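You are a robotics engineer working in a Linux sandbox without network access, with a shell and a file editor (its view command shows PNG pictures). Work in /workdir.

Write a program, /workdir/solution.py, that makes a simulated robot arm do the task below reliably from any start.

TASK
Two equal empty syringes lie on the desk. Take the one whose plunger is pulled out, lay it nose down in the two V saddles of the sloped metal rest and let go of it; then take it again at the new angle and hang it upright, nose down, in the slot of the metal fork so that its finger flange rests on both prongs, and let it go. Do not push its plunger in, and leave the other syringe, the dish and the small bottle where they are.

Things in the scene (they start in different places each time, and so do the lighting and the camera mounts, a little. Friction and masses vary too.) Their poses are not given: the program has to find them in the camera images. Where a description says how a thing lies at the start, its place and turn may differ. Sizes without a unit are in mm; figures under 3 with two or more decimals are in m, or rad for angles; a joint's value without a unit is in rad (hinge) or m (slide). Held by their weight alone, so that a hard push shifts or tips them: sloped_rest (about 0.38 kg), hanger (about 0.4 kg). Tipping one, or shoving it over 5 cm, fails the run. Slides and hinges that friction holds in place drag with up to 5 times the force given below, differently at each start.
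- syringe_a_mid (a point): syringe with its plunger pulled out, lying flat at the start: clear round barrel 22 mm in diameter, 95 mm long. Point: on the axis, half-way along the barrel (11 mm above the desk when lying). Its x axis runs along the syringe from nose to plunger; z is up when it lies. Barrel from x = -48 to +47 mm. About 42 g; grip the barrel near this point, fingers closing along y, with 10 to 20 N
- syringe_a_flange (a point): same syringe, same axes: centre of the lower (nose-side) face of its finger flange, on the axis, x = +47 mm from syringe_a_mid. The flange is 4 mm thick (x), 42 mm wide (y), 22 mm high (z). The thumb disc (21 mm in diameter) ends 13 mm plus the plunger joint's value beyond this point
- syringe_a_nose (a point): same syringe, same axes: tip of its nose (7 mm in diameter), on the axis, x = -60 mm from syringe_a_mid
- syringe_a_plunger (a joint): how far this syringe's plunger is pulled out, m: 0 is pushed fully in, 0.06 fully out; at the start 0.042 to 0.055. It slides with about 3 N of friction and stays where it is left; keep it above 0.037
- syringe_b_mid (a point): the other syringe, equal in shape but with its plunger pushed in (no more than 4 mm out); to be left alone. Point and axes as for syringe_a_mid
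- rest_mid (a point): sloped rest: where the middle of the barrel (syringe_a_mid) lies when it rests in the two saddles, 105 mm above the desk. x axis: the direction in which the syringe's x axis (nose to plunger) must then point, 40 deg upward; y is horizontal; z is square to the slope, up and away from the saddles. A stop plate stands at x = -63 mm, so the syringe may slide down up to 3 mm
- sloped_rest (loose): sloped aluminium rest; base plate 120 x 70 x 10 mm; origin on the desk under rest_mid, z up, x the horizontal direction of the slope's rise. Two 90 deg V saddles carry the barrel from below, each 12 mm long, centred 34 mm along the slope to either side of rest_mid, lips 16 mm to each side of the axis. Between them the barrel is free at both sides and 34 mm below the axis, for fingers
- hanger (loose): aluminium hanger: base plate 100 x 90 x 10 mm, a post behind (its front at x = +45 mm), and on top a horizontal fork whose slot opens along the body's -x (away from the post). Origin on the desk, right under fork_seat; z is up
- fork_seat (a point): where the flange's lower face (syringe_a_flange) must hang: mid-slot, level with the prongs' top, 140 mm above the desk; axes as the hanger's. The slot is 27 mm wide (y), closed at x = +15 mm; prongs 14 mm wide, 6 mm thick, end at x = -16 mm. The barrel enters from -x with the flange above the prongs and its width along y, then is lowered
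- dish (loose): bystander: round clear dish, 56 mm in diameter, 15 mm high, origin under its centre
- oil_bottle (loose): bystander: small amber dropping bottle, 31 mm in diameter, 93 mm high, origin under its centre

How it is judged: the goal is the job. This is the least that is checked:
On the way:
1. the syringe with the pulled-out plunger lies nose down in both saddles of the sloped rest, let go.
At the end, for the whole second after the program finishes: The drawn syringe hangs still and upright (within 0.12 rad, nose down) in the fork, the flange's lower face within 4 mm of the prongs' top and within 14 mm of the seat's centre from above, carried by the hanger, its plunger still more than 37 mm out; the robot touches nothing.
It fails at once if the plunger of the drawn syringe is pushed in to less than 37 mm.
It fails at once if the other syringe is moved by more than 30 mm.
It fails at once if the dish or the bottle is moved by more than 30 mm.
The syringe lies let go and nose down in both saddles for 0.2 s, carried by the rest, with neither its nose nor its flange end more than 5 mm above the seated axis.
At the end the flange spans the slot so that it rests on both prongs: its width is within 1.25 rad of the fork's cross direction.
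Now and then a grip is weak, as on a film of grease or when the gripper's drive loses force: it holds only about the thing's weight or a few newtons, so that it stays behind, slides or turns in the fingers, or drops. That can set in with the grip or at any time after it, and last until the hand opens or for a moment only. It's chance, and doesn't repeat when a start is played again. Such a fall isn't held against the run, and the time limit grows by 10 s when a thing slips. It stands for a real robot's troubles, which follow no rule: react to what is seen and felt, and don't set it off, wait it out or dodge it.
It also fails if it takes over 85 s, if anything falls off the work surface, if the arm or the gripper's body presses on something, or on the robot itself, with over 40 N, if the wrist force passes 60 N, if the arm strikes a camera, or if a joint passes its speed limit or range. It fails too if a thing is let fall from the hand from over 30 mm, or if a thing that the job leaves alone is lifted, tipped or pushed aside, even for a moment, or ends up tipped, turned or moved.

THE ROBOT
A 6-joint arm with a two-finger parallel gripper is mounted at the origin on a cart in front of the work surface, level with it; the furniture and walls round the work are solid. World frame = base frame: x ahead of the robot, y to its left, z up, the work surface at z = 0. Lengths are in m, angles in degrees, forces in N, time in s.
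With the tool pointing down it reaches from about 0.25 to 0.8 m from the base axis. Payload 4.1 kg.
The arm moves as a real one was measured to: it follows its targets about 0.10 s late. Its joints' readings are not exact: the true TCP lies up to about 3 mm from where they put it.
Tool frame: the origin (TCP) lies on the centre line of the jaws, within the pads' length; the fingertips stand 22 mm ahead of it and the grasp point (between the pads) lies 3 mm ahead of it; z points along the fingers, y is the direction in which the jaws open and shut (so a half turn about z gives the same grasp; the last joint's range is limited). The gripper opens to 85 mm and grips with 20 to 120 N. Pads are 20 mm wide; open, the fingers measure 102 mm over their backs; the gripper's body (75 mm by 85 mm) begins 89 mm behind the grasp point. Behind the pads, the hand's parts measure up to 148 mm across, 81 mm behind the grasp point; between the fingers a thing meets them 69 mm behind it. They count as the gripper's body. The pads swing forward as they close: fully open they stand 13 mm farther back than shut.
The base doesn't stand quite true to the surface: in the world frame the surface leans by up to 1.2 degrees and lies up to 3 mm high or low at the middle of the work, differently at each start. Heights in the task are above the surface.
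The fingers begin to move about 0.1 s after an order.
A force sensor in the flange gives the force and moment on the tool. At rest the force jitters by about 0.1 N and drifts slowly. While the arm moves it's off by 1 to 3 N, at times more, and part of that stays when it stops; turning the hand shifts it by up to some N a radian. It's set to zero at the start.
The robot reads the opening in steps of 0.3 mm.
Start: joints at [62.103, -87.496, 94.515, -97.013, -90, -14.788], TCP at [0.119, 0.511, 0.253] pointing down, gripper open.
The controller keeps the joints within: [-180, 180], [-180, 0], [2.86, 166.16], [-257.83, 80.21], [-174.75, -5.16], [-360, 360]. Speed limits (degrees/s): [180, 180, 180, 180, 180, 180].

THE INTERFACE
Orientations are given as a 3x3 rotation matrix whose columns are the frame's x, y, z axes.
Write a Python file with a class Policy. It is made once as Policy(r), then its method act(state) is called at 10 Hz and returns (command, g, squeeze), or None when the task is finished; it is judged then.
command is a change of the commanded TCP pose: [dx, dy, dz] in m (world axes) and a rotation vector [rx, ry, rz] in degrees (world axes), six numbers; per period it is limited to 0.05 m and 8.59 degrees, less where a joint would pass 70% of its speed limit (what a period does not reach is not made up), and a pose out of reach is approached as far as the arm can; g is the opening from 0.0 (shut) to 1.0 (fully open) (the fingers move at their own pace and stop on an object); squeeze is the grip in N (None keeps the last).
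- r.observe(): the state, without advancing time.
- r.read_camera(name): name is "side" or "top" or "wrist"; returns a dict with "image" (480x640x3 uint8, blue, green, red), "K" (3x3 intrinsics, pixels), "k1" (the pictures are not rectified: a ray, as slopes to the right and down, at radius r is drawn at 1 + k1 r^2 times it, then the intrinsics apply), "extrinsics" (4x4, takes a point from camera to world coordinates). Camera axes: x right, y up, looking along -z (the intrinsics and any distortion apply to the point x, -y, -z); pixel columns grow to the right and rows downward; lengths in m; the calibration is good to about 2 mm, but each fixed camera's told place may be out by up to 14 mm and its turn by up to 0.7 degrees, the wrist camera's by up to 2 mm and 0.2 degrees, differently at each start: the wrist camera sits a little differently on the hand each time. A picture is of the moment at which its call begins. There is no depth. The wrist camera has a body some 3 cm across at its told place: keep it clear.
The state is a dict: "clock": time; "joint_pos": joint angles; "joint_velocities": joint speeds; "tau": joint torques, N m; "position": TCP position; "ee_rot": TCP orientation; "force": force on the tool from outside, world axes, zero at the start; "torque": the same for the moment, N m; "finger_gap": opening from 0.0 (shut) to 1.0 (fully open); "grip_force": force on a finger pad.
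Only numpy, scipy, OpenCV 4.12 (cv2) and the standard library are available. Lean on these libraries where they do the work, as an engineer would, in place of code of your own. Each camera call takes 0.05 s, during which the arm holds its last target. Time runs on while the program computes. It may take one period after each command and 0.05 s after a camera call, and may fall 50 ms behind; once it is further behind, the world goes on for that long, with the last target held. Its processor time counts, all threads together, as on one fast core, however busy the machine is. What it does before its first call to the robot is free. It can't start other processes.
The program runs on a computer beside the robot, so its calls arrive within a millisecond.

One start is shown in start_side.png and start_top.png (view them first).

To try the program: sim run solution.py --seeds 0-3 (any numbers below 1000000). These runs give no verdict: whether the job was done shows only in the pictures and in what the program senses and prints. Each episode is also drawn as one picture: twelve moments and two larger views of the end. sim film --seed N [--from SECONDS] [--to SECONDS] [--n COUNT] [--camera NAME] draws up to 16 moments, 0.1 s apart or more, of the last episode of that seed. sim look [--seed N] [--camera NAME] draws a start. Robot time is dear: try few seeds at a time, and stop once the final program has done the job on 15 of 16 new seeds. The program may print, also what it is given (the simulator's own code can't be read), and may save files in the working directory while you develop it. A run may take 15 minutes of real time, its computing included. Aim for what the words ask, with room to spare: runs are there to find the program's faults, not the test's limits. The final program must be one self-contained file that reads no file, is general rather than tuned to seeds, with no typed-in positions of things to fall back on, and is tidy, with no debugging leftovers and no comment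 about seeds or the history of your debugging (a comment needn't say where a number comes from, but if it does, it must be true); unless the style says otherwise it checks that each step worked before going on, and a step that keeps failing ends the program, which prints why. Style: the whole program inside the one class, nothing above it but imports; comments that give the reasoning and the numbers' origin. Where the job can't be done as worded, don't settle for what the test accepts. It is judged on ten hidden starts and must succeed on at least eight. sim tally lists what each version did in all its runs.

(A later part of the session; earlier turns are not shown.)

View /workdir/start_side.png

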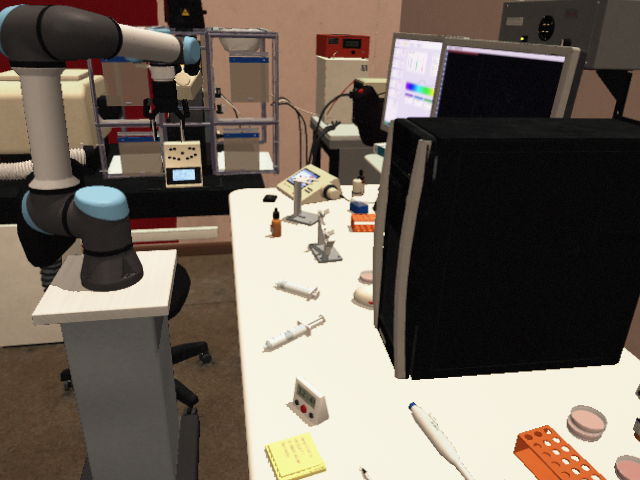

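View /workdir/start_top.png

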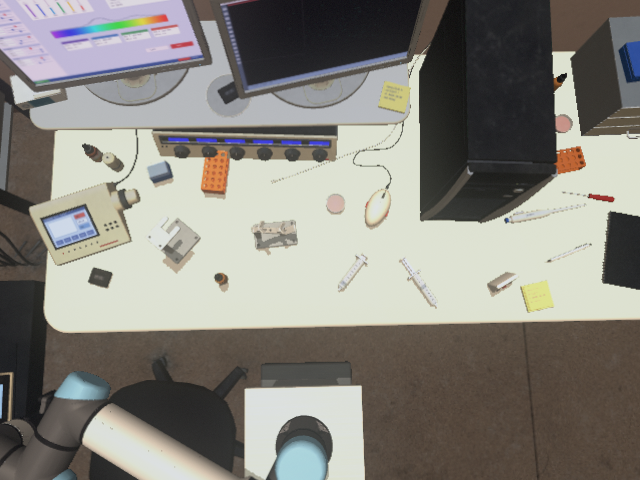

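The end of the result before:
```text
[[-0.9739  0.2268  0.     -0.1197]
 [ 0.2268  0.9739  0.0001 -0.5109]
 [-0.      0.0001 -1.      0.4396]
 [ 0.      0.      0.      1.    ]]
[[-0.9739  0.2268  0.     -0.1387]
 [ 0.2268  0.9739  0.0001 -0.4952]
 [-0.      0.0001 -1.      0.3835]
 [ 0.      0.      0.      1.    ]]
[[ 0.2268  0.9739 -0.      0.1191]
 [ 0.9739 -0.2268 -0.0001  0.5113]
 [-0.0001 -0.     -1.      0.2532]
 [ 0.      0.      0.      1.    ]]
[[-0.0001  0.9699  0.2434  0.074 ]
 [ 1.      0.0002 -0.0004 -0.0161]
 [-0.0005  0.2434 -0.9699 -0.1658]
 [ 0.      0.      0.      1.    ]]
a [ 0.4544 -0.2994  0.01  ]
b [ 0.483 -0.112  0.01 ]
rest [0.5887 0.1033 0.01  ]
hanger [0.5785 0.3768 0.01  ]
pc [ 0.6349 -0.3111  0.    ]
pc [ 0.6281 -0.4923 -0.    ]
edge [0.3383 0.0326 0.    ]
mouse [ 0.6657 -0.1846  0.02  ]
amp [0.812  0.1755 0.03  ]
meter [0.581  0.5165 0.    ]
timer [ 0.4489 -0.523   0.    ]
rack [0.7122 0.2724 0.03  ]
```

```bash
cd /workdir; cat > pb.py <<'E'
import numpy as np, pickle, time, os, cv2
from scipy.spatial.transform import Rotation as Rot
def tool(yaw,tilt=0):
    y,t=np.radians([yaw,tilt]); u=np.array([np.cos(y),np.sin(y),0]); z=np.array([0,0,1.])
    X=np.cos(t)*u+np.sin(t)*z; Z=np.sin(t)*u-np.cos(t)*z
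    return np.c_[X,np.cross(Z,X),Z]
class Policy:
    def __init__(s,r):
        s.r=r; s.g=None; s.log=[]
    def act(s,st):
        s.st=st
        if s.g is None:
            s.p=st['position'].copy(); s.R=st['ee_rot'].copy(); s.g=s.run()
        return next(s.g,None)
    def move(s,p,R):
        p0,R0=s.p,s.R; rv=Rot.from_matrix(R@R0.T).as_rotvec()
        n=int(max(np.linalg.norm(p-p0)/.025,np.degrees(np.linalg.norm(rv))/5,4))+1
        for i in range(1,n+1):
            f=(1-np.cos(np.pi*i/n))/2
            pn=p0+f*(p-p0); Rn=Rot.from_rotvec(f*rv).as_matrix()@R0
            c=np.r_[pn-s.p,Rot.from_matrix(Rn@s.R.T).as_rotvec(degrees=True)]
            s.p,s.R=pn,Rn
            yield c,1.,20
        for i in range(5):
            yield np.zeros(6),1.,20
            print(' ',i,np.round(1e3*(s.st['position']-s.p),2),np.round(np.abs(s.st['joint_velocities']).max(),2),end='')
        print(np.round(s.st['joint_pos']))
    def look(s,tgt,yaw,tilt,dist):
        R=tool(yaw,tilt); ax=R@np.array([-.2434,0,.9699])
        p=np.array(tgt)-dist*ax-R@np.array([.074,-.016,-.166])
        yield from s.move(p,R)
        c=s.r.read_camera('wrist'); c['st']=s.st; s.log.append(c)
        cv2.imwrite(f'/workdir/data/v{len(s.log)-1}.png',c['image'])
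    def run(s):
        yield from s.move(np.array([.4,.4,.3]),tool(90))
        yield from s.look((.56,.377,.07),90,0,.36)
        yield from s.look((.57,.377,.10),125,30,.30)
        yield from s.look((.57,.377,.10),35,30,.32)
        yield from s.look((.58,.10,.07),100,0,.34)
        yield from s.look((.58,.10,.07),100,40,.30)
        yield from s.look((.58,.10,.07),10,50,.32)
        yield from s.look((.47,-.2,.0),90,0,.45)
        yield from s.look((.44,-.30,.0),30,0,.25)
        pickle.dump(s.log,open('/workdir/data/pb.pkl','wb'))
E
sim run pb.py --seeds 0; python3 -c "
import cv2,numpy as np
I=[cv2.imread(f'data/v{i}.png') for i in range(8)]
cv2.imwrite('m.png',np.vstack([np.hstack(I[i:i+2]) for i in (0,2,4,6)]))"
```

View /workdir/m.png

```text
seed 0: ran (18.6 s)
  peaks (forces smoothed over 0.04 s; joint_speed as a share of its limit): {'wrist_N': 1.62, 'joint_speed': 0.55}
  printed:
      0 [-0.77  0.29 -0.25] 2.53  1 [-0.04  0.01 -0.06] 0.48  2 [ 0.01 -0.01 -0.02] 0.2  3 [ 0.  0. -0.] 0.23  4 [-0.   -0.    0.01] 0.1[ 31. -82.  82. -90. -90. -59.]
      0 [-1.36 -0.13 -0.02] 4.32  1 [-0.11 -0.08 -0.2 ] 0.6  2 [ 0.01 -0.02 -0.06] 0.25  3 [ 0.   -0.01 -0.01] 0.18  4 [-0.   -0.    0.01] 0.17[ 23. -63.  64. -90. -90. -67.]
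      0 [-0.03 -0.01 -0.11] 6.67  1 [ 0.07 -0.1  -0.13] 1.12  2 [ 0.05 -0.03 -0.03] 0.4  3 [ 0.   -0.   -0.01] 0.21  4 [-0. -0.  0.] 0.11[   7.  -56.   61.  -80.  -64. -122.]
      0 [0.07 0.13 0.02] 3.34  1 [-0.01  0.06  0.03] 0.75  2 [-0.01  0.02  0.01] 0.22  3 [-0.    0.01  0.01] 0.2  4 [-0.  0.  0.] 0.1[  14.  -89.  113. -143.  -80.  -18.]
      0 [-0.12  0.53 -0.08] 3.67  1 [ 0.02  0.07 -0.03] 0.67  2 [ 0.    0.01 -0.01] 0.05  3 [0.01 0.   0.  ] 0.15  4 [ 0.01 -0.    0.01] 0.1[  -2.  -76.   84.  -98.  -90. -102.]
      0 [-0.14  0.16  0.02] 4.76  1 [-0.01 -0.14 -0.15] 0.77  2 [ 0.01 -0.05 -0.05] 0.19  3 [ 0.   -0.   -0.01] 0.2  4 [ 0.   -0.    0.01] 0.09[ -26.  -64.   82.  -81.  -58. -133.]
      0 [ 0.19  0.1  -0.02] 4.17  1 [ 0.01  0.08 -0.01] 0.61  2 [0.   0.03 0.01] 0.2  3 [-0.    0.01  0.01] 0.19  4 [0.   0.   0.01] 0.26[ -25. -104.  153. -183.  -64.  -24.]
      0 [ 0.05  0.39 -0.18] 2.07  1 [ 0.04  0.05 -0.03] 0.42  2 [ 0.01  0.01 -0.  ] 0.25  3 [ 0.    0.01 -0.  ] 0.19  4 [ 0.   -0.    0.01] 0.1[ -34.  -89.   94.  -95.  -90. -124.]
      0 [0.02 0.64 0.56] 3.49  1 [-0.04  0.08 -0.  ] 0.53  2 [-0.01  0.01 -0.01] 0.11  3 [-0.01  0.   -0.  ] 0.22  4 [-0.01 -0.    0.  ] 0.16[ -51.  -77.  110. -123.  -90.  -81.]
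seed 0 drawn, picture: /workdir/pics/film_2_0.png
1 run
```

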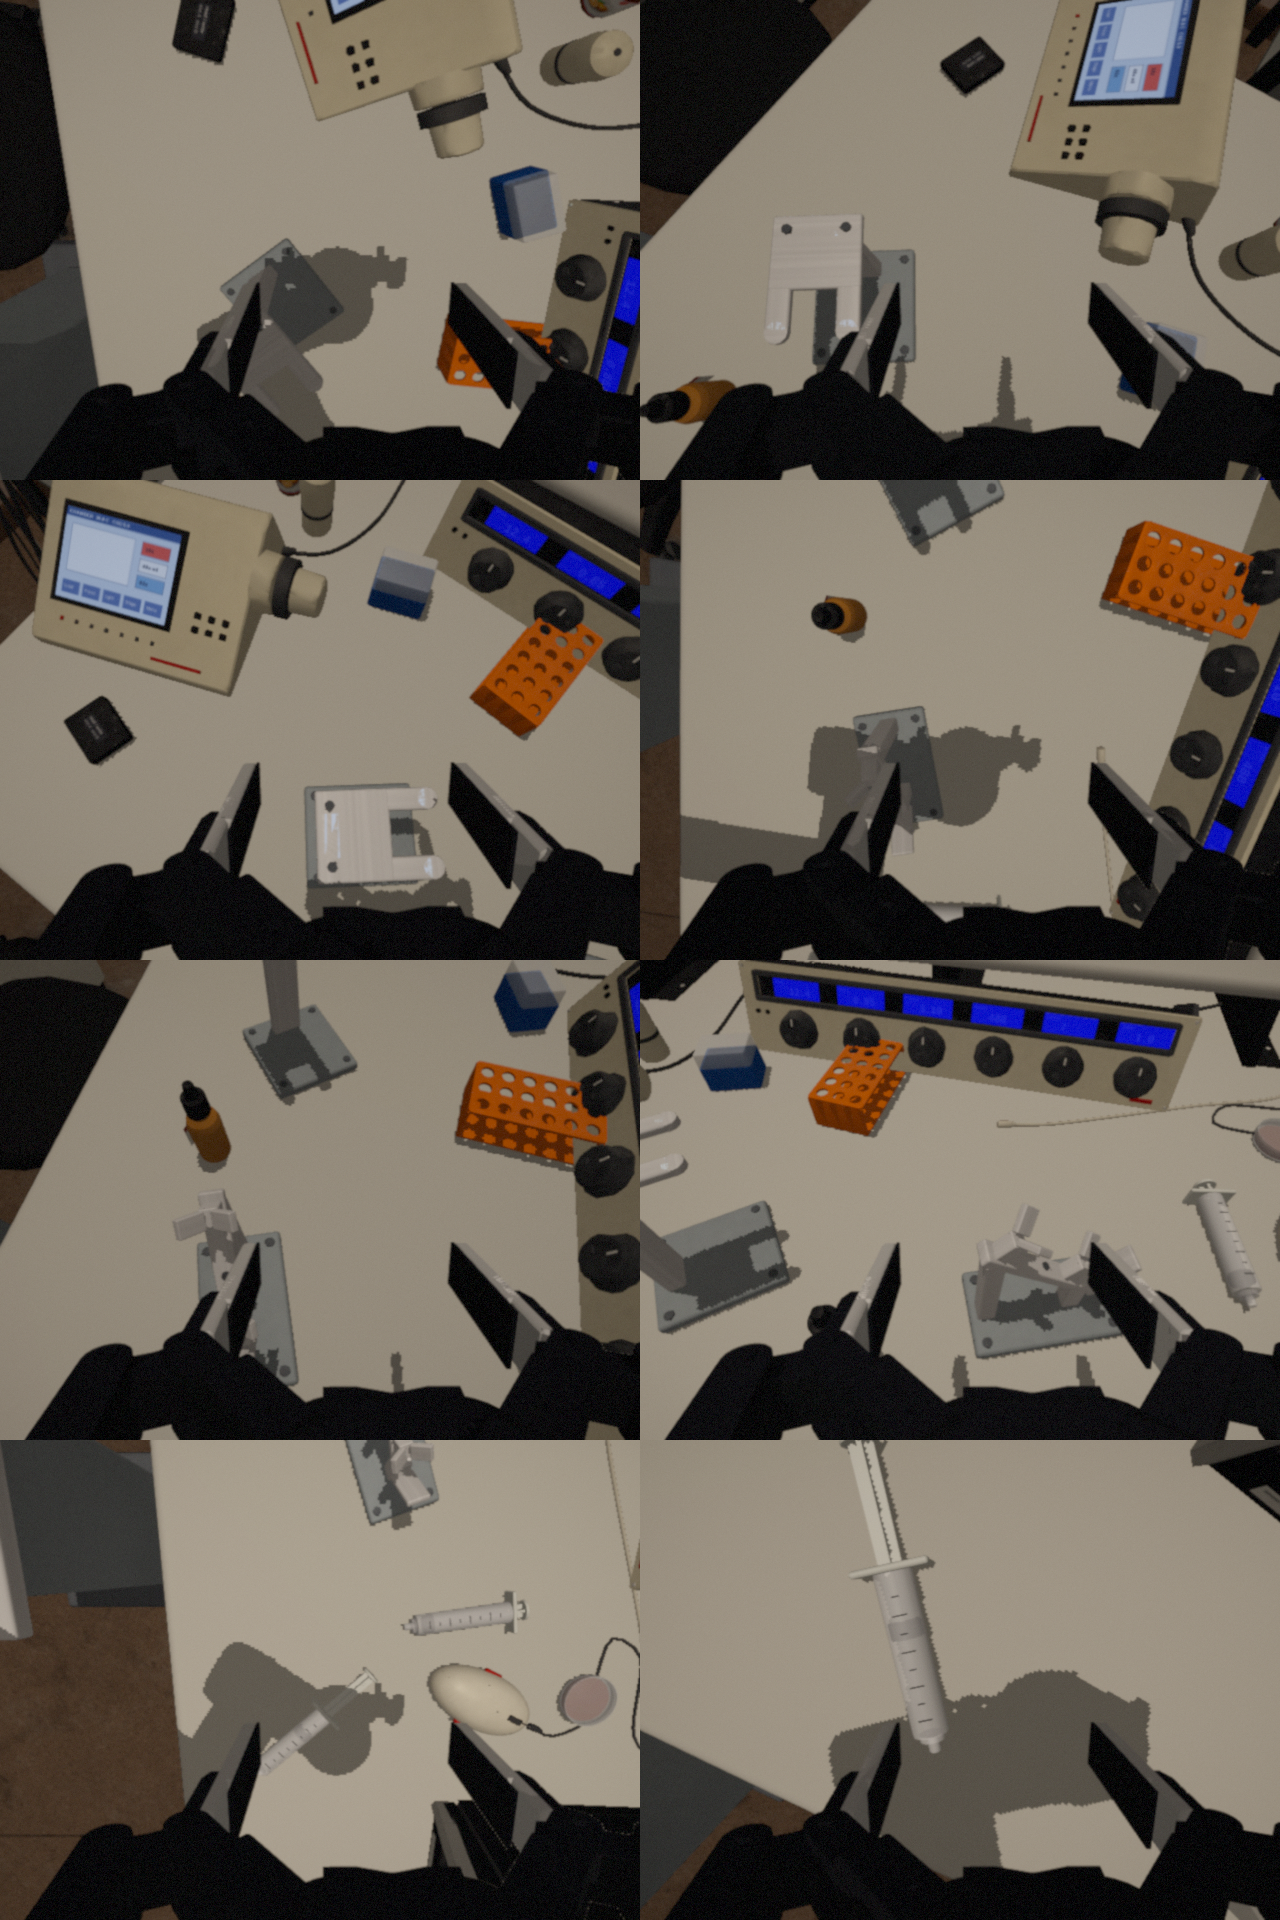

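```bash
cd /workdir; cat > u.py <<'E'
import numpy as np, pickle, cv2
np.set_printoptions(precision=4,suppress=True,linewidth=160)
def ray(c,u,v):
    x=np.array([(u-c['K'][0,2])/c['K'][0,0],(v-c['K'][1,2])/c['K'][1,1]]);y=x.copy()
    for i in range(5): y=x/(1+c['k1']*(y@y))
    r=c['extrinsics'][:3,:3]@np.array([y[0],-y[1],-1]);return c['extrinsics'][:3,3],r/np.linalg.norm(r)
def bp(c,u,v,z):
    o,r=ray(c,u,v);return o+r*(z-o[2])/r[2]
def tri(obs):
    A=0;b=0
    for c,u,v in obs:
        o,r=ray(c,u,v);M=np.eye(3)-np.outer(r,r);A=A+M;b=b+M@o
    return np.linalg.solve(A,b)
def proj(c,P):
    E=c['extrinsics'];q=(np.asarray(P)-E[:3,3])@E[:3,:3];x=np.stack([q[...,0],-q[...,1]],-1)/-q[...,2:]
    return x*(1+c['k1']*(x*x).sum(-1,keepdims=True))*c['K'][0,0]+c['K'][:2,2]
E
python3 -c "
from u import *
L=pickle.load(open('data/pb.pkl','rb'))
print(tri([(L[1],147,229),(L[2],329,326)]),tri([(L[1],206,227),(L[2],332,387)]))
print(bp(L[3],897,765-480,.01) if 0 else '',bp(L[3],228,238,.01),bp(L[3],275,234,.01),bp(L[3],294,331,.01))
d=pickle.load(open('data/p0.pkl','rb'))
cv2.imwrite('m.png',cv2.resize(d['top']['image'][130:330,110:530],None,fx=4,fy=4,interpolation=cv2.INTER_CUBIC))
"
```

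View /workdir/m.png

```text
[0.5134 0.3208 0.1951] [0.4927 0.3222 0.1042]
 [0.4956 0.0704 0.01  ] [0.5399 0.0822 0.01  ] [ 0.5742 -0.0158  0.01  ]
```

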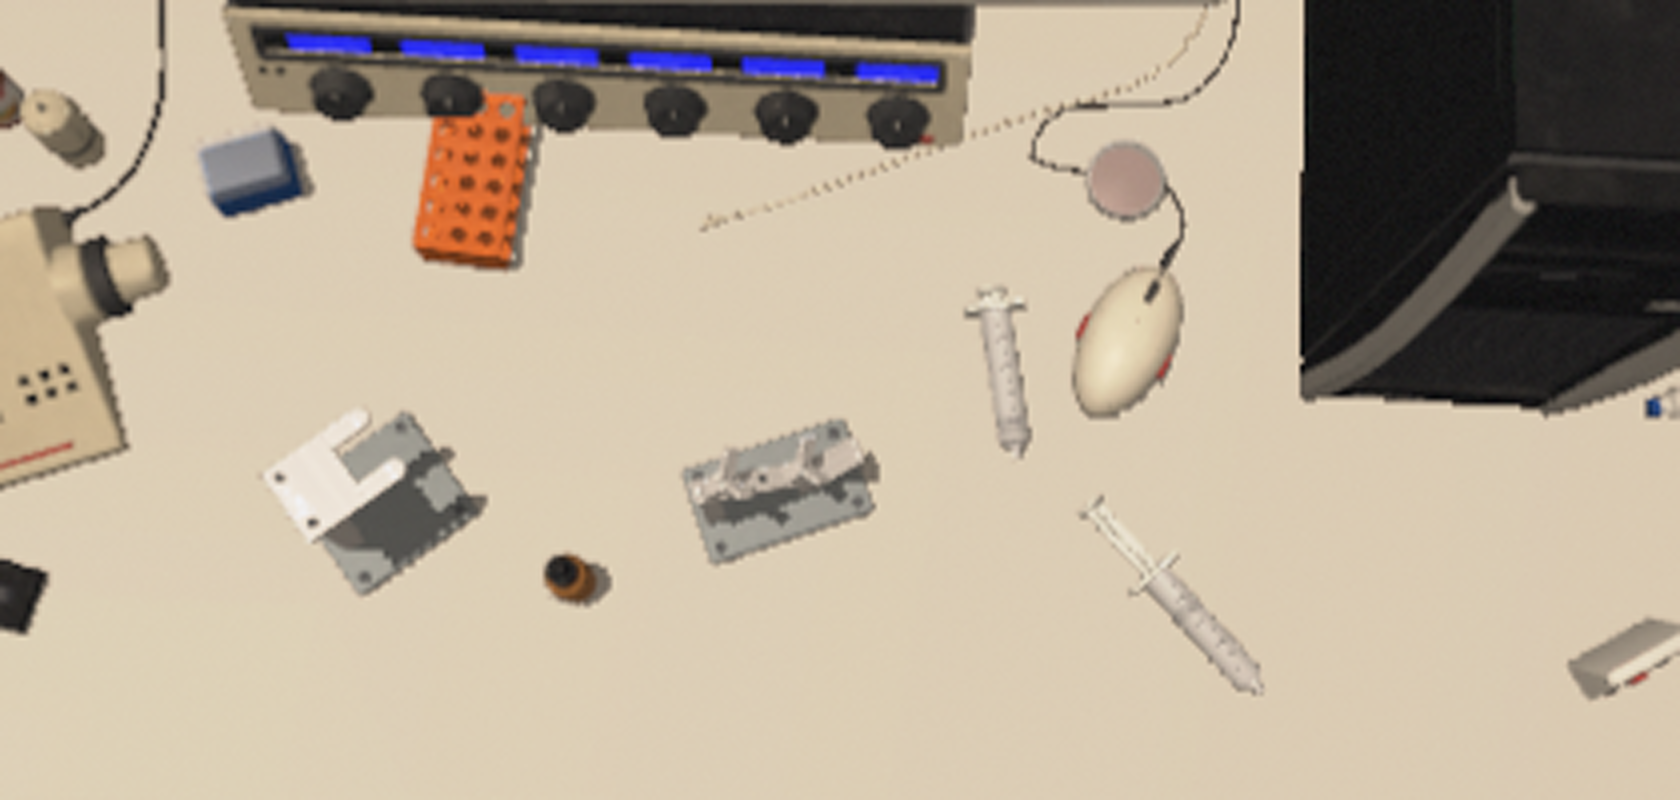

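```bash
cd /workdir; python3 - <<'E'
s=open('pb.py').read()
i=s.index("        yield from s.look((.56")
s=s[:i]+'''        yield from s.look((.51,.30,.10),125,15,.27)
        yield from s.look((.51,.30,.08),125,50,.30)
        yield from s.look((.51,.30,.08),35,65,.32)
        yield from s.look((.535,.027,.07),105,15,.27)
        yield from s.look((.535,.027,.07),105,50,.28)
        yield from s.look((.535,.027,.07),105,-15,.29)
        yield from s.look((.535,.027,.07),15,50,.28)
        yield from s.look((.535,.027,.07),15,75,.28)
        yield from s.look((.44,-.28,.0),40,15,.26)
        yield from s.look((.44,-.28,.0),-50,35,.26)
        pickle.dump(s.log,open('/workdir/data/pb2.pkl','wb'))
'''
s=s.replace("[-.2434,0,.9699]","[-.11,0.03,.993]").replace("range(5)","range(3)")
open('pb.py','w').write(s)
E
sim run pb.py --seeds 0|cut -c1-200; python3 -c "
import cv2,numpy as np
I=[cv2.convertScaleAbs(cv2.resize(cv2.imread(f'data/v{i}.png')[30:350,170:490],None,fx=2.5,fy=2.5,interpolation=cv2.INTER_CUBIC),alpha=1.4) for i in range(10)]
cv2.imwrite('m.png',np.vstack([np.hstack(I[i:i+2]) for i in (0,2)]))
cv2.imwrite('m2.png',np.vstack([np.hstack(I[i:i+2]) for i in (4,6)]))
cv2.imwrite('m3.png',np.hstack(I[8:]))"
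```

View /workdir/m.png

View /workdir/m2.png

View /workdir/m3.png

```text
seed 0: stopped at 5.61 s: the arm or the gripper's body pressed on something with over 40 N (5.61 s)
  peaks (forces smoothed over 0.04 s; joint_speed as a share of its limit): {'wrist_N': 11.81, 'joint_speed': 0.7}
  printed:
      0 [-0.77  0.29 -0.25] 2.53  1 [-0.04  0.01 -0.06] 0.48  2 [ 0.01 -0.01 -0.02] 0.2[ 31. -82.  82. -90. -90. -59.]
      0 [-0.75  0.54  0.32] 6.76  1 [-0.03 -0.04 -0.07] 1.08  2 [ 0.01 -0.03 -0.03] 0.26[   5.  -72.   85.  -96.  -77. -121.]
      0 [-0.25  0.02 -0.12] 8.08  1 [ 0.02 -0.16 -0.28] 1.38  2 [ 0.02 -0.05 -0.08] 0.29[  -9.  -53.   72.  -69.  -57. -147.]
seed 0 drawn, picture: /workdir/pics/film_3_0.png
1 run
[ WARN:0@0.062] global loadsave.cpp:275 findDecoder imread_('data/v8.png'): can't open/read file: check file path/integrity
Traceback (most recent call last):
  File "<string>", line 3, in <module>
    I=[cv2.convertScaleAbs(cv2.resize(cv2.imread(f'data/v{i}.png')[30:350,170:490],None,fx=2.5,fy=2.5,interpolation=cv2.INTER_CUBIC),alpha=1.4) for i in range(10)]
                                      ~~~~~~~~~~~~~~~~~~~~~~~~~~~~^^^^^^^^^^^^^^^^
TypeError: 'NoneType' object is not subscriptable
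```

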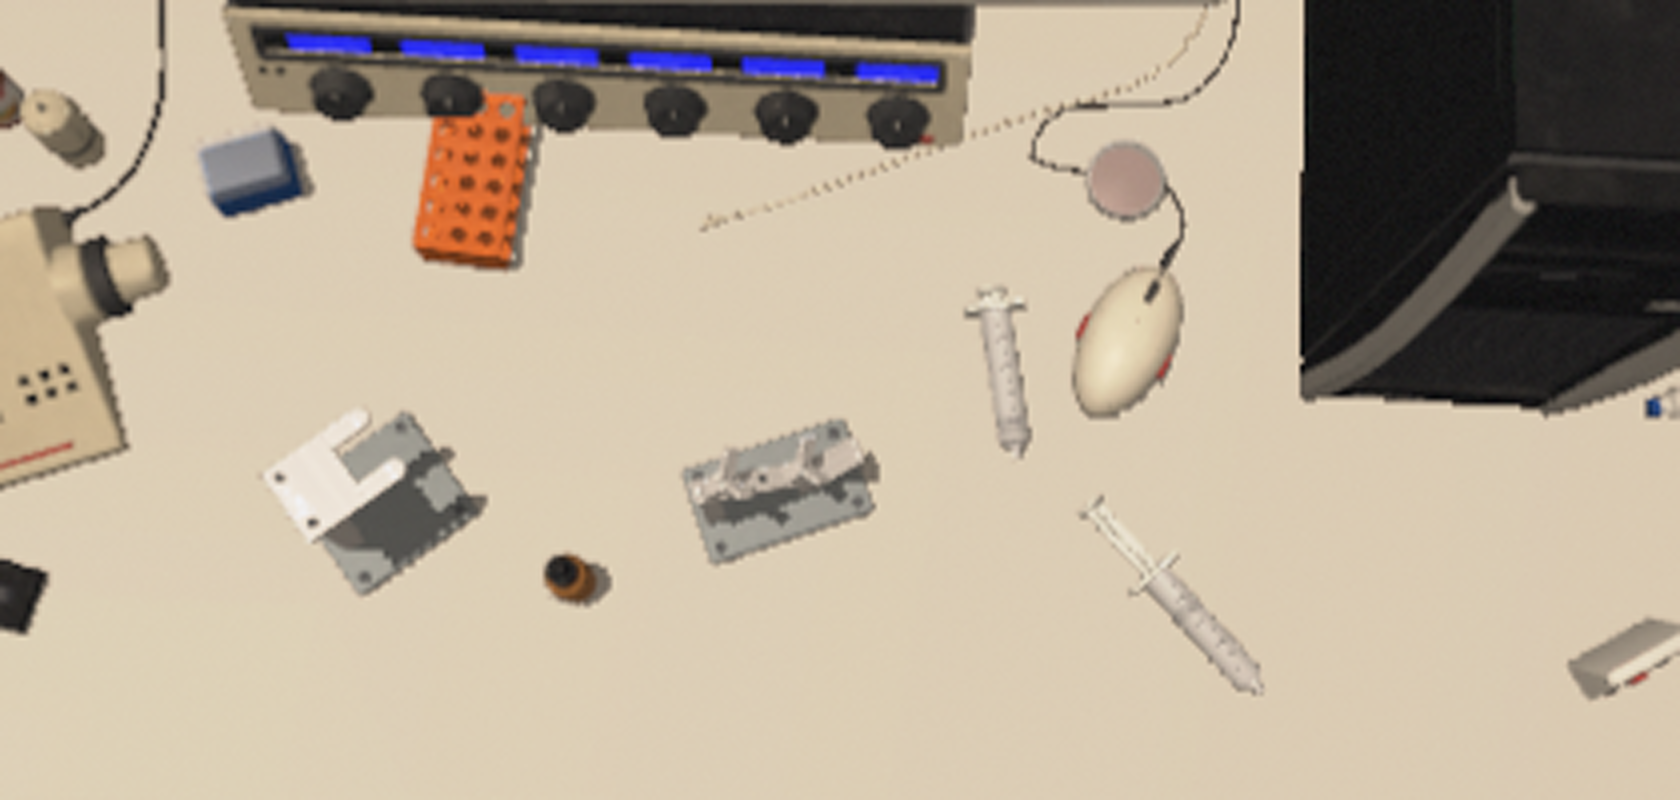

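```text
The path /workdir/m2.png does not exist. Please provide a valid path.
```

```text
The path /workdir/m3.png does not exist. Please provide a valid path.
```

```bash
cd /workdir; python3 - <<'E'
s=open('pb.py').read()
s=s.replace("(.51,.30,.08),35,65,.32","(.51,.30,.08),80,45,.30").replace("15,50,.28","55,45,.28").replace("15,75,.28","165,50,.28")
open('pb.py','w').write(s)
E
cat > ik.py <<'E'
from pb import *
from scipy.optimize import least_squares
def fk(q,all=False):
    T=np.diag([-1.,-1,1,1]);o=[]
    for t,dd,a,al in zip(q,(.1625,0,0,.1333,.0997,.0996+.1864),(0,-.425,-.3922,0,0,0),(np.pi/2,0,0,np.pi/2,-np.pi/2,0)):
        c,s,ca,sa=np.cos(t),np.sin(t),np.cos(al),np.sin(al)
        T=T@np.array([[c,-s*ca,s*sa,a*c],[s,c*ca,-c*sa,a*s],[0,sa,ca,dd],[0,0,0,1]]);o.append(T[:3,3])
    T=T@np.array([[0,1,0,0],[-1,0,0,0],[0,0,1,0],[0,0,0,1]])
    return o if all else T
def ik(p,R,q0=np.radians([0,-80,90,-100,-90,-90])):
    def f(q):
        T=fk(q);return np.r_[T[:3,3]-p,.3*Rot.from_matrix(T[:3,:3]@R.T).as_rotvec()]
    r=least_squares(f,q0);return r.x,r.cost
if __name__=='__main__':
  np.set_printoptions(precision=3,suppress=True,linewidth=160)
  import re
  for l in re.findall(r's.look\((.*)\)\n',open('pb.py').read())+["(.51,.30,.08),35,65,.32"]:
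    tgt,yaw,tilt,dist=eval(l);R=tool(yaw,tilt)
    p=np.array(tgt)-dist*R@np.array([-.11,.03,.993])-R@np.array([.074,-.016,-.166])
    q,c=ik(p,R);print(l,p,np.degrees(q).round(),fk(q,1)[2],fk(q,1)[4])
E
python3 ik.py
```

```text
(.51,.30,.10),125,15,.27 [0.556 0.248 0.187] [   5.  -72.   85.  -96.  -77. -121.] [0.512 0.046 0.477] [0.599 0.187 0.463]
(.51,.30,.08),125,50,.30 [0.589 0.2   0.133] [  -9.  -53.   72.  -69.  -57. -146.] [ 0.618 -0.099  0.381] [0.714 0.02  0.317]
(.51,.30,.08),80,45,.30 [0.496 0.178 0.144] [ -19.  -87.  122. -116.  -46. -103.] [ 0.323 -0.114  0.363] [ 0.461 -0.021  0.347]
(.535,.027,.07),105,15,.27 [ 0.561 -0.038  0.157] [ -24.  -76.   94.  -99.  -78. -130.] [ 0.436 -0.192  0.45 ] [ 0.58  -0.109  0.433]
(.535,.027,.07),105,50,.28 [ 0.572 -0.081  0.109] [ -36.  -55.   77.  -70.  -61. -153.] [ 0.491 -0.357  0.361] [ 0.628 -0.292  0.293]
(.535,.027,.07),105,-15,.29 [0.544 0.02  0.199] [  -5.  -84.  102. -113. -104. -110.] [ 0.416 -0.033  0.466] [0.525 0.092 0.475]
(.535,.027,.07),55,45,.28 [ 0.478 -0.067  0.119] [ -51.  -90.  127. -113.  -47. -112.] [ 0.198 -0.243  0.347] [ 0.362 -0.233  0.321]
(.535,.027,.07),165,50,.28 [0.647 0.005 0.109] [ -12.  -21.   13.  -32.  -88. -178.] [ 0.767 -0.168  0.369] [ 0.858 -0.052  0.293]
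(.44,-.28,.0),40,15,.26 [ 0.393 -0.33   0.077] [ -64.  -81.  116. -121.  -75. -104.] [ 0.173 -0.348  0.36 ] [ 0.337 -0.377  0.354]
(.44,-.28,.0),-50,35,.26 [ 0.376 -0.216  0.049] [ -46.  -88.  155. -192.  -92.    3.] [ 0.117 -0.123  0.227] [ 0.27  -0.091  0.284]
(.51,.30,.08),35,65,.32 [0.388 0.206 0.109] [ -28.  -49.  174. -259.  -36.  -40.] [ 0.05  -0.026  0.16 ] [0.175 0.058 0.23 ]
```

```bash
cd /workdir; python3 - <<'E'
s=open('pb.py').read()
s=s.replace("105,50,.28","100,38,.28").replace("165,50,.28","180,30,.28").replace("-50,35,.26","-20,25,.26").replace("55,45,.28","45,42,.28")
open('pb.py','w').write(s)
E
python3 ik.py; sim run pb.py --seeds 0|cut -c1-200|head -3; python3 -c "
import cv2,numpy as np
I=[cv2.convertScaleAbs(cv2.resize(cv2.imread(f'data/v{i}.png')[30:350,170:490],None,fx=2.5,fy=2.5,interpolation=cv2.INTER_CUBIC),alpha=1.4) for i in range(10)]
cv2.imwrite('m.png',np.vstack([np.hstack(I[i:i+2]) for i in (0,2)]))
cv2.imwrite('m2.png',np.vstack([np.hstack(I[i:i+2]) for i in (4,6)]))
cv2.imwrite('m3.png',np.hstack(I[8:]))"
```

```text
(.51,.30,.10),125,15,.27 [0.556 0.248 0.187] [   5.  -72.   85.  -96.  -77. -121.] [0.512 0.046 0.477] [0.599 0.187 0.463]
(.51,.30,.08),125,50,.30 [0.589 0.2   0.133] [  -9.  -53.   72.  -69.  -57. -146.] [ 0.618 -0.099  0.381] [0.714 0.02  0.317]
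(.51,.30,.08),80,45,.30 [0.496 0.178 0.144] [ -19.  -87.  122. -116.  -46. -103.] [ 0.323 -0.114  0.363] [ 0.461 -0.021  0.347]
(.535,.027,.07),105,15,.27 [ 0.561 -0.038  0.157] [ -24.  -76.   94.  -99.  -78. -130.] [ 0.436 -0.192  0.45 ] [ 0.58  -0.109  0.433]
(.535,.027,.07),100,38,.28 [ 0.56  -0.073  0.132] [ -35.  -66.   87.  -83.  -64. -141.] [ 0.443 -0.306  0.405] [ 0.591 -0.247  0.357]
(.535,.027,.07),105,-15,.29 [0.544 0.02  0.199] [  -5.  -84.  102. -113. -104. -110.] [ 0.416 -0.033  0.466] [0.525 0.092 0.475]
(.535,.027,.07),45,42,.28 [ 0.465 -0.054  0.124] [ -50.  -97.  135. -123.  -48.  -97.] [ 0.163 -0.198  0.345] [ 0.329 -0.189  0.337]
(.535,.027,.07),180,30,.28 [0.628 0.035 0.145] [  -7.  -48.   53.  -66.  -94. -186.] [ 0.669 -0.086  0.443] [0.771 0.035 0.393]
(.44,-.28,.0),40,15,.26 [ 0.393 -0.33   0.077] [ -64.  -81.  116. -121.  -75. -104.] [ 0.173 -0.348  0.36 ] [ 0.337 -0.377  0.354]
(.44,-.28,.0),-20,25,.26 [ 0.362 -0.26   0.064] [ -65.   33.  215. -356.  -73.  -42.] [ 0.088 -0.189  0.292] [ 0.248 -0.219  0.324]
(.51,.30,.08),35,65,.32 [0.388 0.206 0.109] [ -28.  -49.  174. -259.  -36.  -40.] [ 0.05  -0.026  0.16 ] [0.175 0.058 0.23 ]
seed 0: ran (20.4 s)
  peaks (forces smoothed over 0.04 s; joint_speed as a share of its limit): {'wrist_N': 1.91, 'joint_speed': 0.53}
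  printed:
```

View /workdir/m.png

View /workdir/m2.png

View /workdir/m3.png

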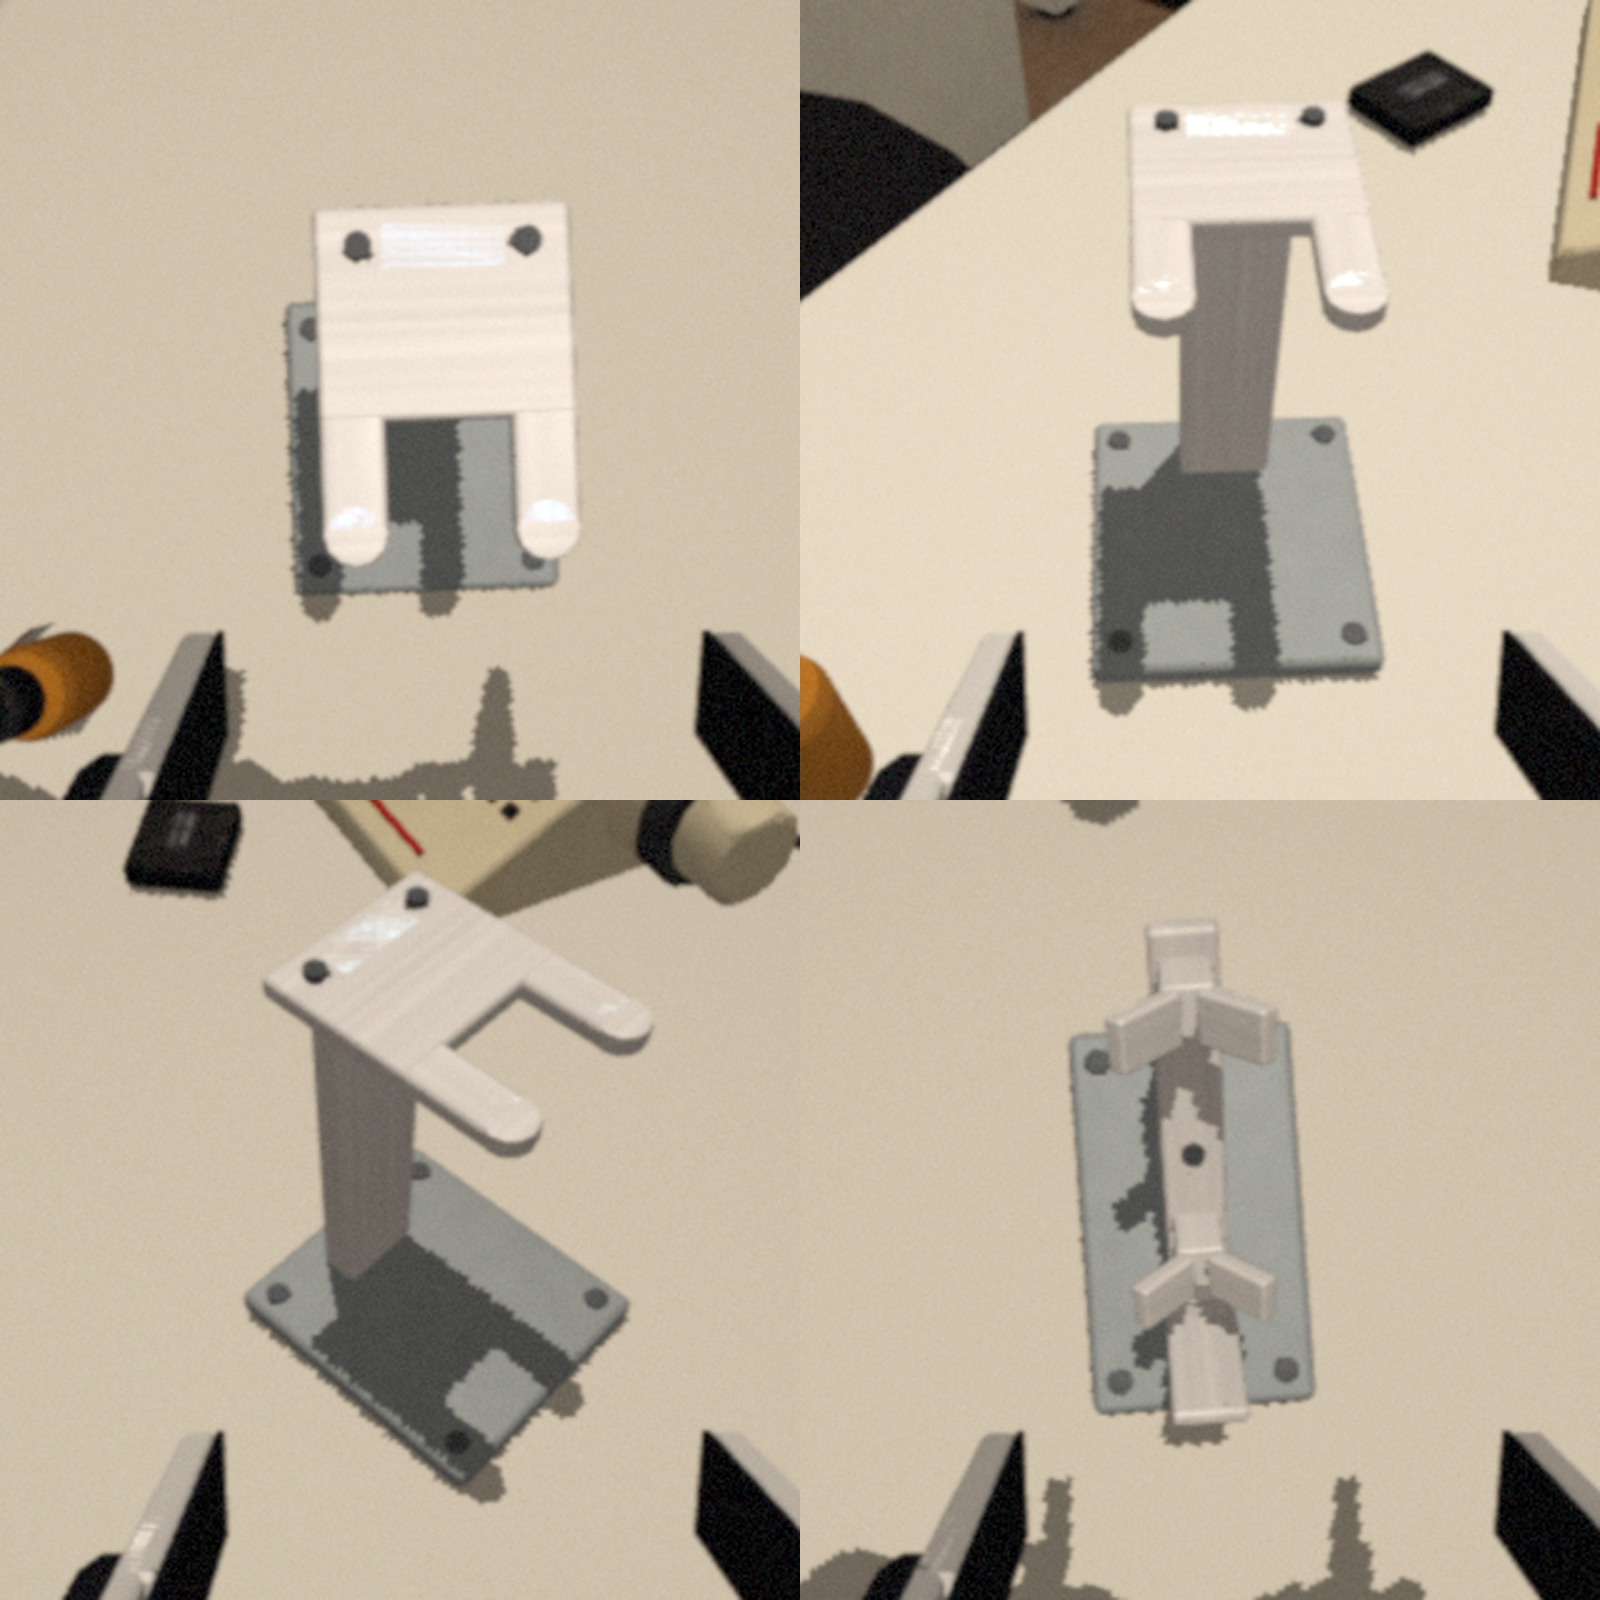

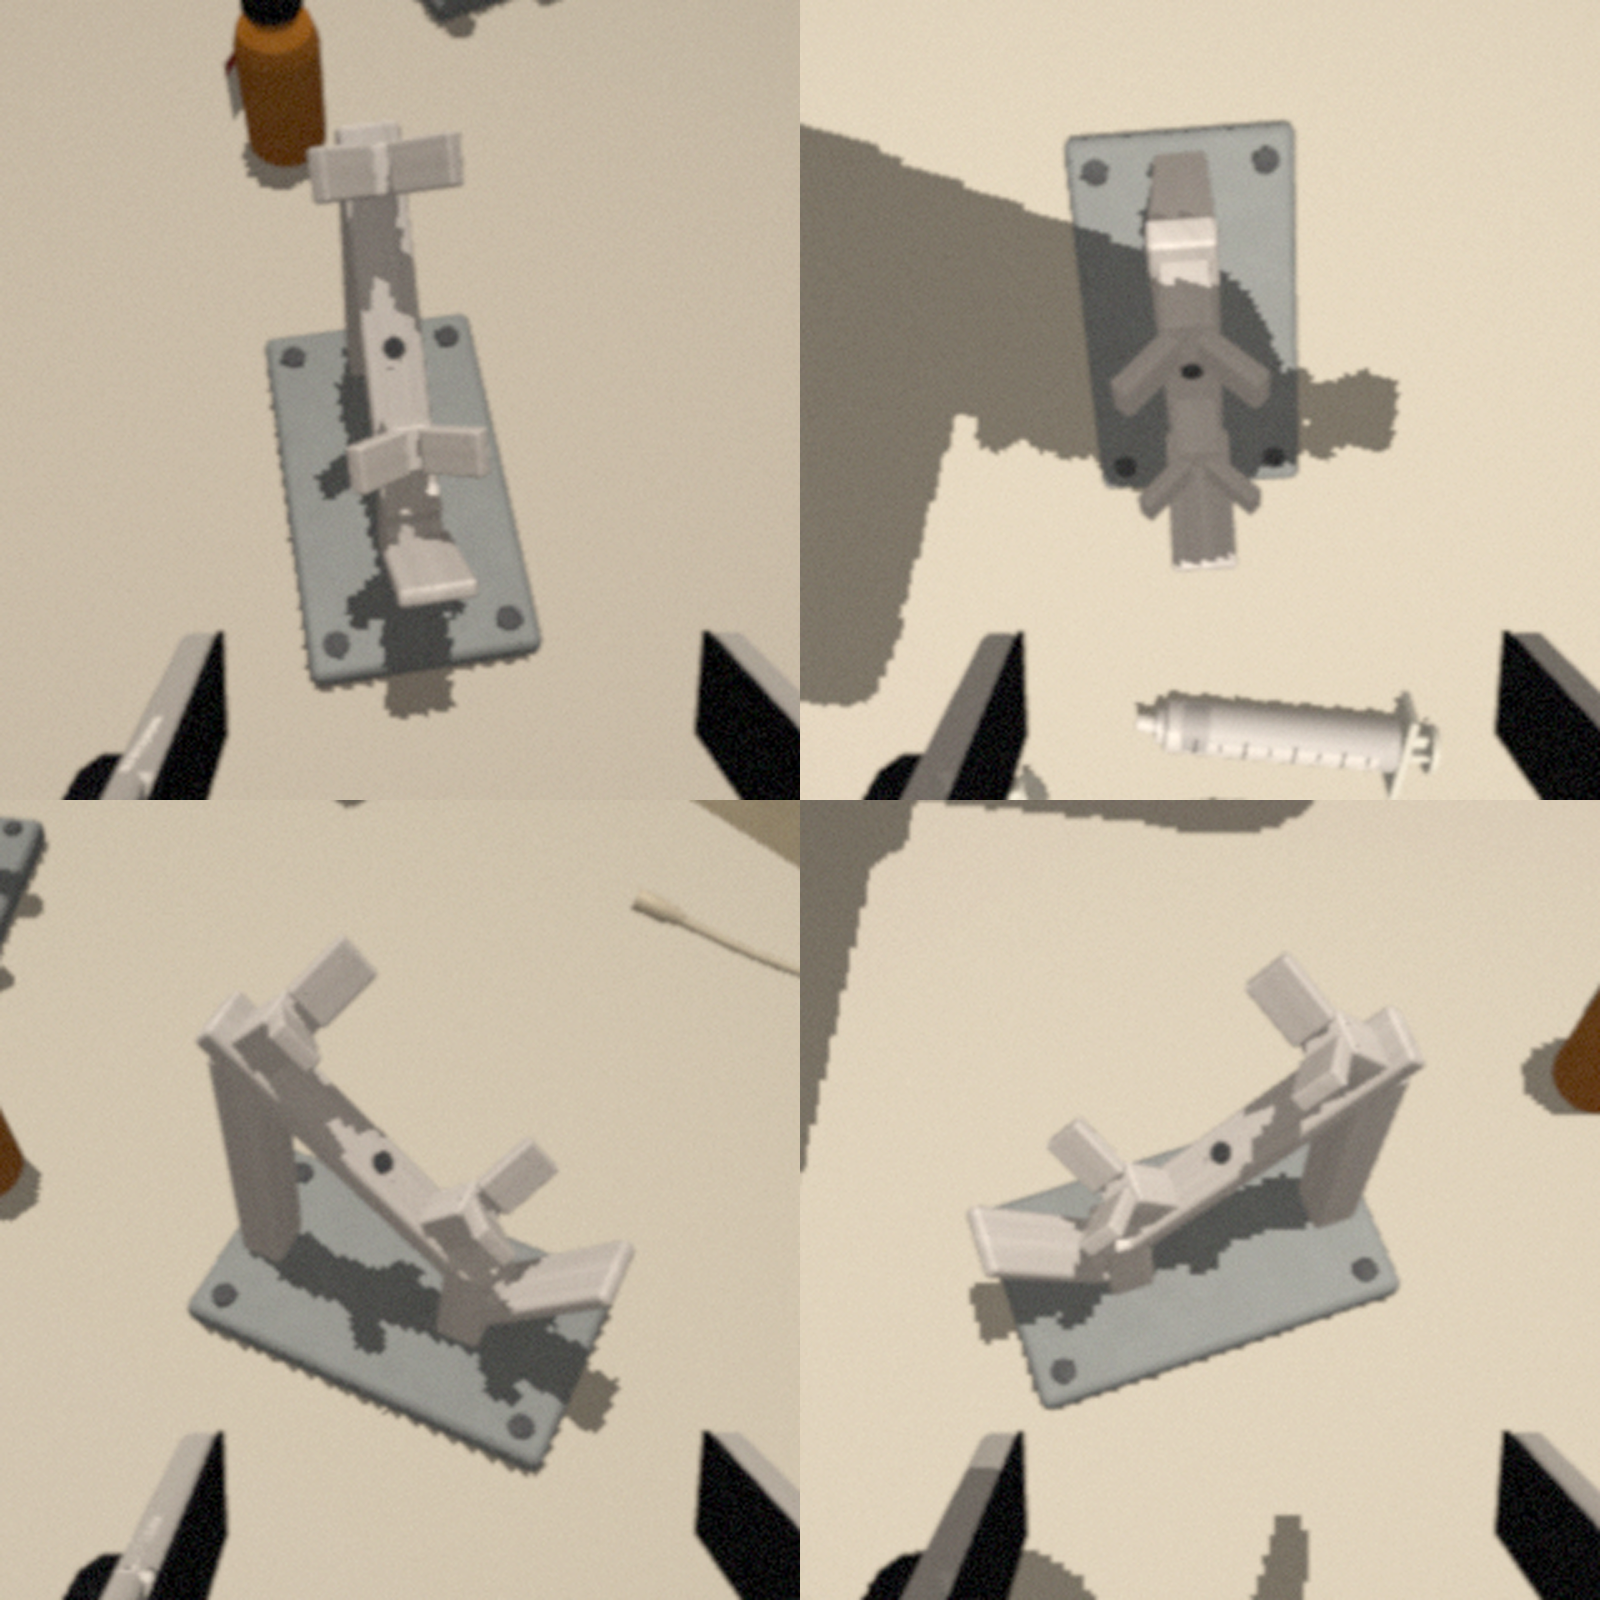

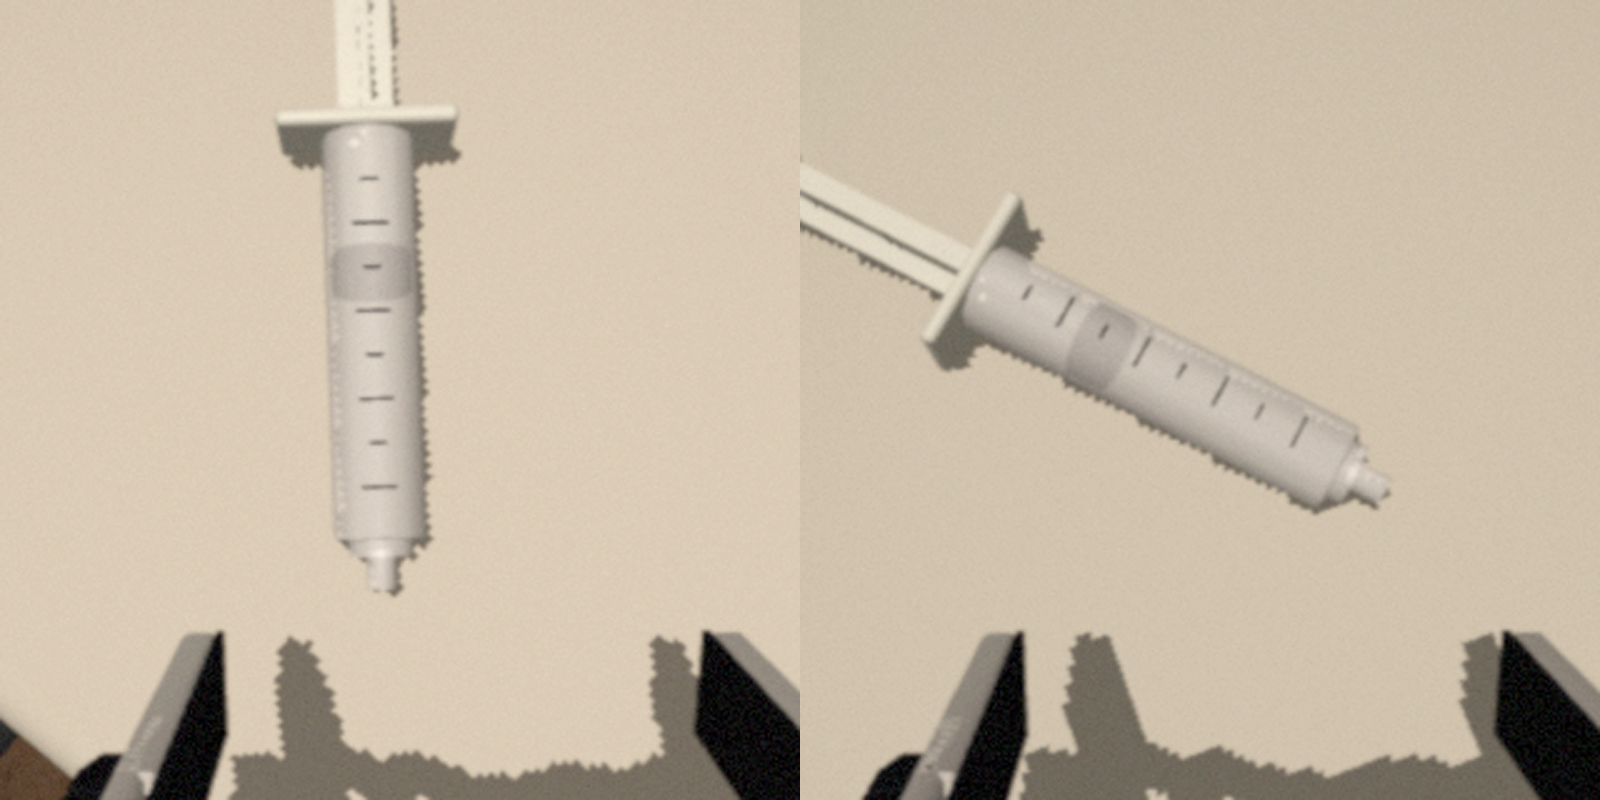

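```bash
cd /workdir; cat > g.py <<'E'
from u import *
L=pickle.load(open('data/pb2.pkl','rb'))
def px(i,x,y):
    x%=800;y%=800
    return L[i],170+(x+.5)/2.5-.5,30+(y+.5)/2.5-.5
def T(*o):
    ob=[px(*a) for a in o];P=tri(ob);return P,max(np.linalg.norm(proj(c,P)-(u,v)) for c,u,v in ob)
H=dict(fl=T((0,357,246),(1,1166,120),(2,315,971)),fr=T((0,526,240),(1,1313,116),(2,417,897)),
bl=T((1,1118,440),(2,278,1294)),br=T((1,1323,434),(2,419,1170)),nl=T((0,319,566),(1,1120,641),(2,458,1442)),nr=T((1,1354,633),(2,596,1298)),
sl=T((0,385,418),(1,1192,222),(2,443,1046)),sr=T((0,513,415),(1,1312,219),(2,522,985)),cl=T((0,314,212),(1,1130,107),(2,264,984)),cr=T((0,568,203),(1,1347,102),(2,416,870)),
tl=T((0,357,564),(1,1164,319),(2,531,1138)),pl=T((1,1182,472),(2,351,1279)),pr=T((1,1266,469),(2,410,1237)),
c1=T((1,1094,424),(2,243,1299)),c2=T((1,1384,661),(2,631,1303)))
def show(H,o,x,y):
    x=x/np.linalg.norm(x);z=np.cross(x,y);z/=np.linalg.norm(z);R=np.c_[x,np.cross(z,x),z];print(o,R)
    for k,(P,e) in H.items(): print(k,((P-o)@R*1e3).round(1),round(e,2))
P={k:v[0] for k,v in H.items()}
show(H,(P['bl']+P['br']+P['nl']+P['nr'])/4,P['bl']+P['br']-P['nl']-P['nr'],P['bl']-P['br']+P['nl']-P['nr'])
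H=dict(bl=T((3,1097,1062),(4,292,357),(5,1095,172),(6,224,1295)),br=T((4,446,336),(5,1265,159),(7,1364,1269)),nl=T((3,1119,1382),(4,336,645),(5,1126,467),(6,521,1426)),nr=T((3,1286,1369),(4,509,618),(5,1273,457),(7,1063,1371)),
m=T((3,1193,1154),(4,394,347),(5,1191,371),(6,382,1161),(7,1220,1152)),
stopl=T((3,1174,1420),(4,400,601),(5,1174,568),(6,605,1303)),stopr=T((3,1248,1416),(4,475,591),(5,1237,566),(6,632,1243)),
lipUr=T((3,1274,1008),(4,459,134),(6,346,938),(7,1338,1040)),lipUl=T((3,1108,1020),(4,310,148),(7,1287,954)),lipLl=T((3,1136,1296),(4,349,453),(7,1079,1119)),lipLr=T((3,1272,1286),(4,484,429),(6,532,1140)),
topl=T((3,1148,927),(4,336,128),(6,200,1040)))
P={k:v[0] for k,v in H.items()}
show(H,(P['bl']+P['br']+P['nl']+P['nr'])/4,P['bl']+P['br']-P['nl']-P['nr'],P['bl']-P['br']+P['nl']-P['nr'])
a=[(369,178),(371,222),(372,266),(373,310),(375,354),(377,398),(378,442),(380,487)]
b=[(1027,292),(1066,311),(1104,331),(1143,351),(1182,371),(1220,391),(1260,411),(1299,431)]
H={i:T((8,*a[i]),(9,*b[i])) for i in range(8)}
H['fl']=T((8,277,118),(9,924,337));H['fr']=T((8,457,111),(9,1019,196));H['nose']=T((8,383,590),(9,1386,493))
x=H[0][0]-H[7][0]
show(H,H[7][0],x,np.cross([0,0,1],x))
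E
python3 g.py
```

```text
[0.5223 0.2982 0.018 ] [[-0.6017 -0.7986  0.0109]
 [ 0.7987 -0.6018 -0.0024]
 [ 0.0085  0.0073  0.9999]]
fl [ 31.2  20.2 130.9] 0.7
fr [ 31.2 -15.6 131.4] 1.07
bl [39.7 36.3 -0.1] 0.2
br [ 40.4 -36.3   0.1] 0.04
nl [-40.3  36.3   0.1] 0.72
nr [-39.8 -36.3  -0.1] 0.05
sl [ -4.8  15.6 128.5] 1.17
sr [ -5.3 -11.6 129.1] 1.14
cl [ 39.4  29.2 128.6] 1.53
cr [ 39.6 -25.1 129.8] 1.35
tl [-35.6  22.8 128.1] 1.21
pl [26.7 14.1 -2.2] 0.1
pr [ 25.  -14.   -1.7] 1.78
c1 [47.8 45.1 -1.2] 0.71
c2 [-49.  -44.5  -2.1] 0.33
[0.5332 0.0239 0.0148] [[-0.3279 -0.9446  0.0153]
 [ 0.9446 -0.328  -0.0096]
 [ 0.0141  0.0114  0.9998]]
bl [50.  25.7 -0. ] 0.88
br [ 49.9 -25.7   0. ] 1.07
nl [-49.9  25.8   0. ] 0.84
nr [-50.1 -25.8  -0. ] 1.17
m [ 8.8  0.8 63.3] 1.47
stopl [-57.8  10.2  55.4] 1.04
stopr [-58.1  -8.8  56.3] 1.28
lipUr [ 25.6 -12.3 122.4] 9.09
lipUl [ 27.7  17.7 117.6] 0.76
lipLl [-25.1  17.3  73.1] 1.32
lipLr [-25.3 -15.2  74.7] 1.32
topl [54.5  8.4 94.3] 0.96
[ 0.415  -0.2927  0.0215] [[ 0.7426 -0.6696 -0.0107]
 [ 0.6696  0.7427 -0.0097]
 [ 0.0144  0.      0.9999]]
0 [70.2  0.  -0. ] 0.02
1 [60.  -0.1  0.4] 0.09
2 [50.   0.   0.4] 0.04
3 [39.9  0.2  0.8] 0.11
4 [29.9  0.1  0.4] 0.13
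5 [20.1 -0.  -0.3] 0.06
6 [10.   0.1  0.4] 0.02
7 [0. 0. 0.] 0.31
fl [85.2 20.5 -0.4] 0.71
fr [ 84.8 -20.7  -1.7] 1.09
nose [-24.4   0.1 -11.8] 0.09
```

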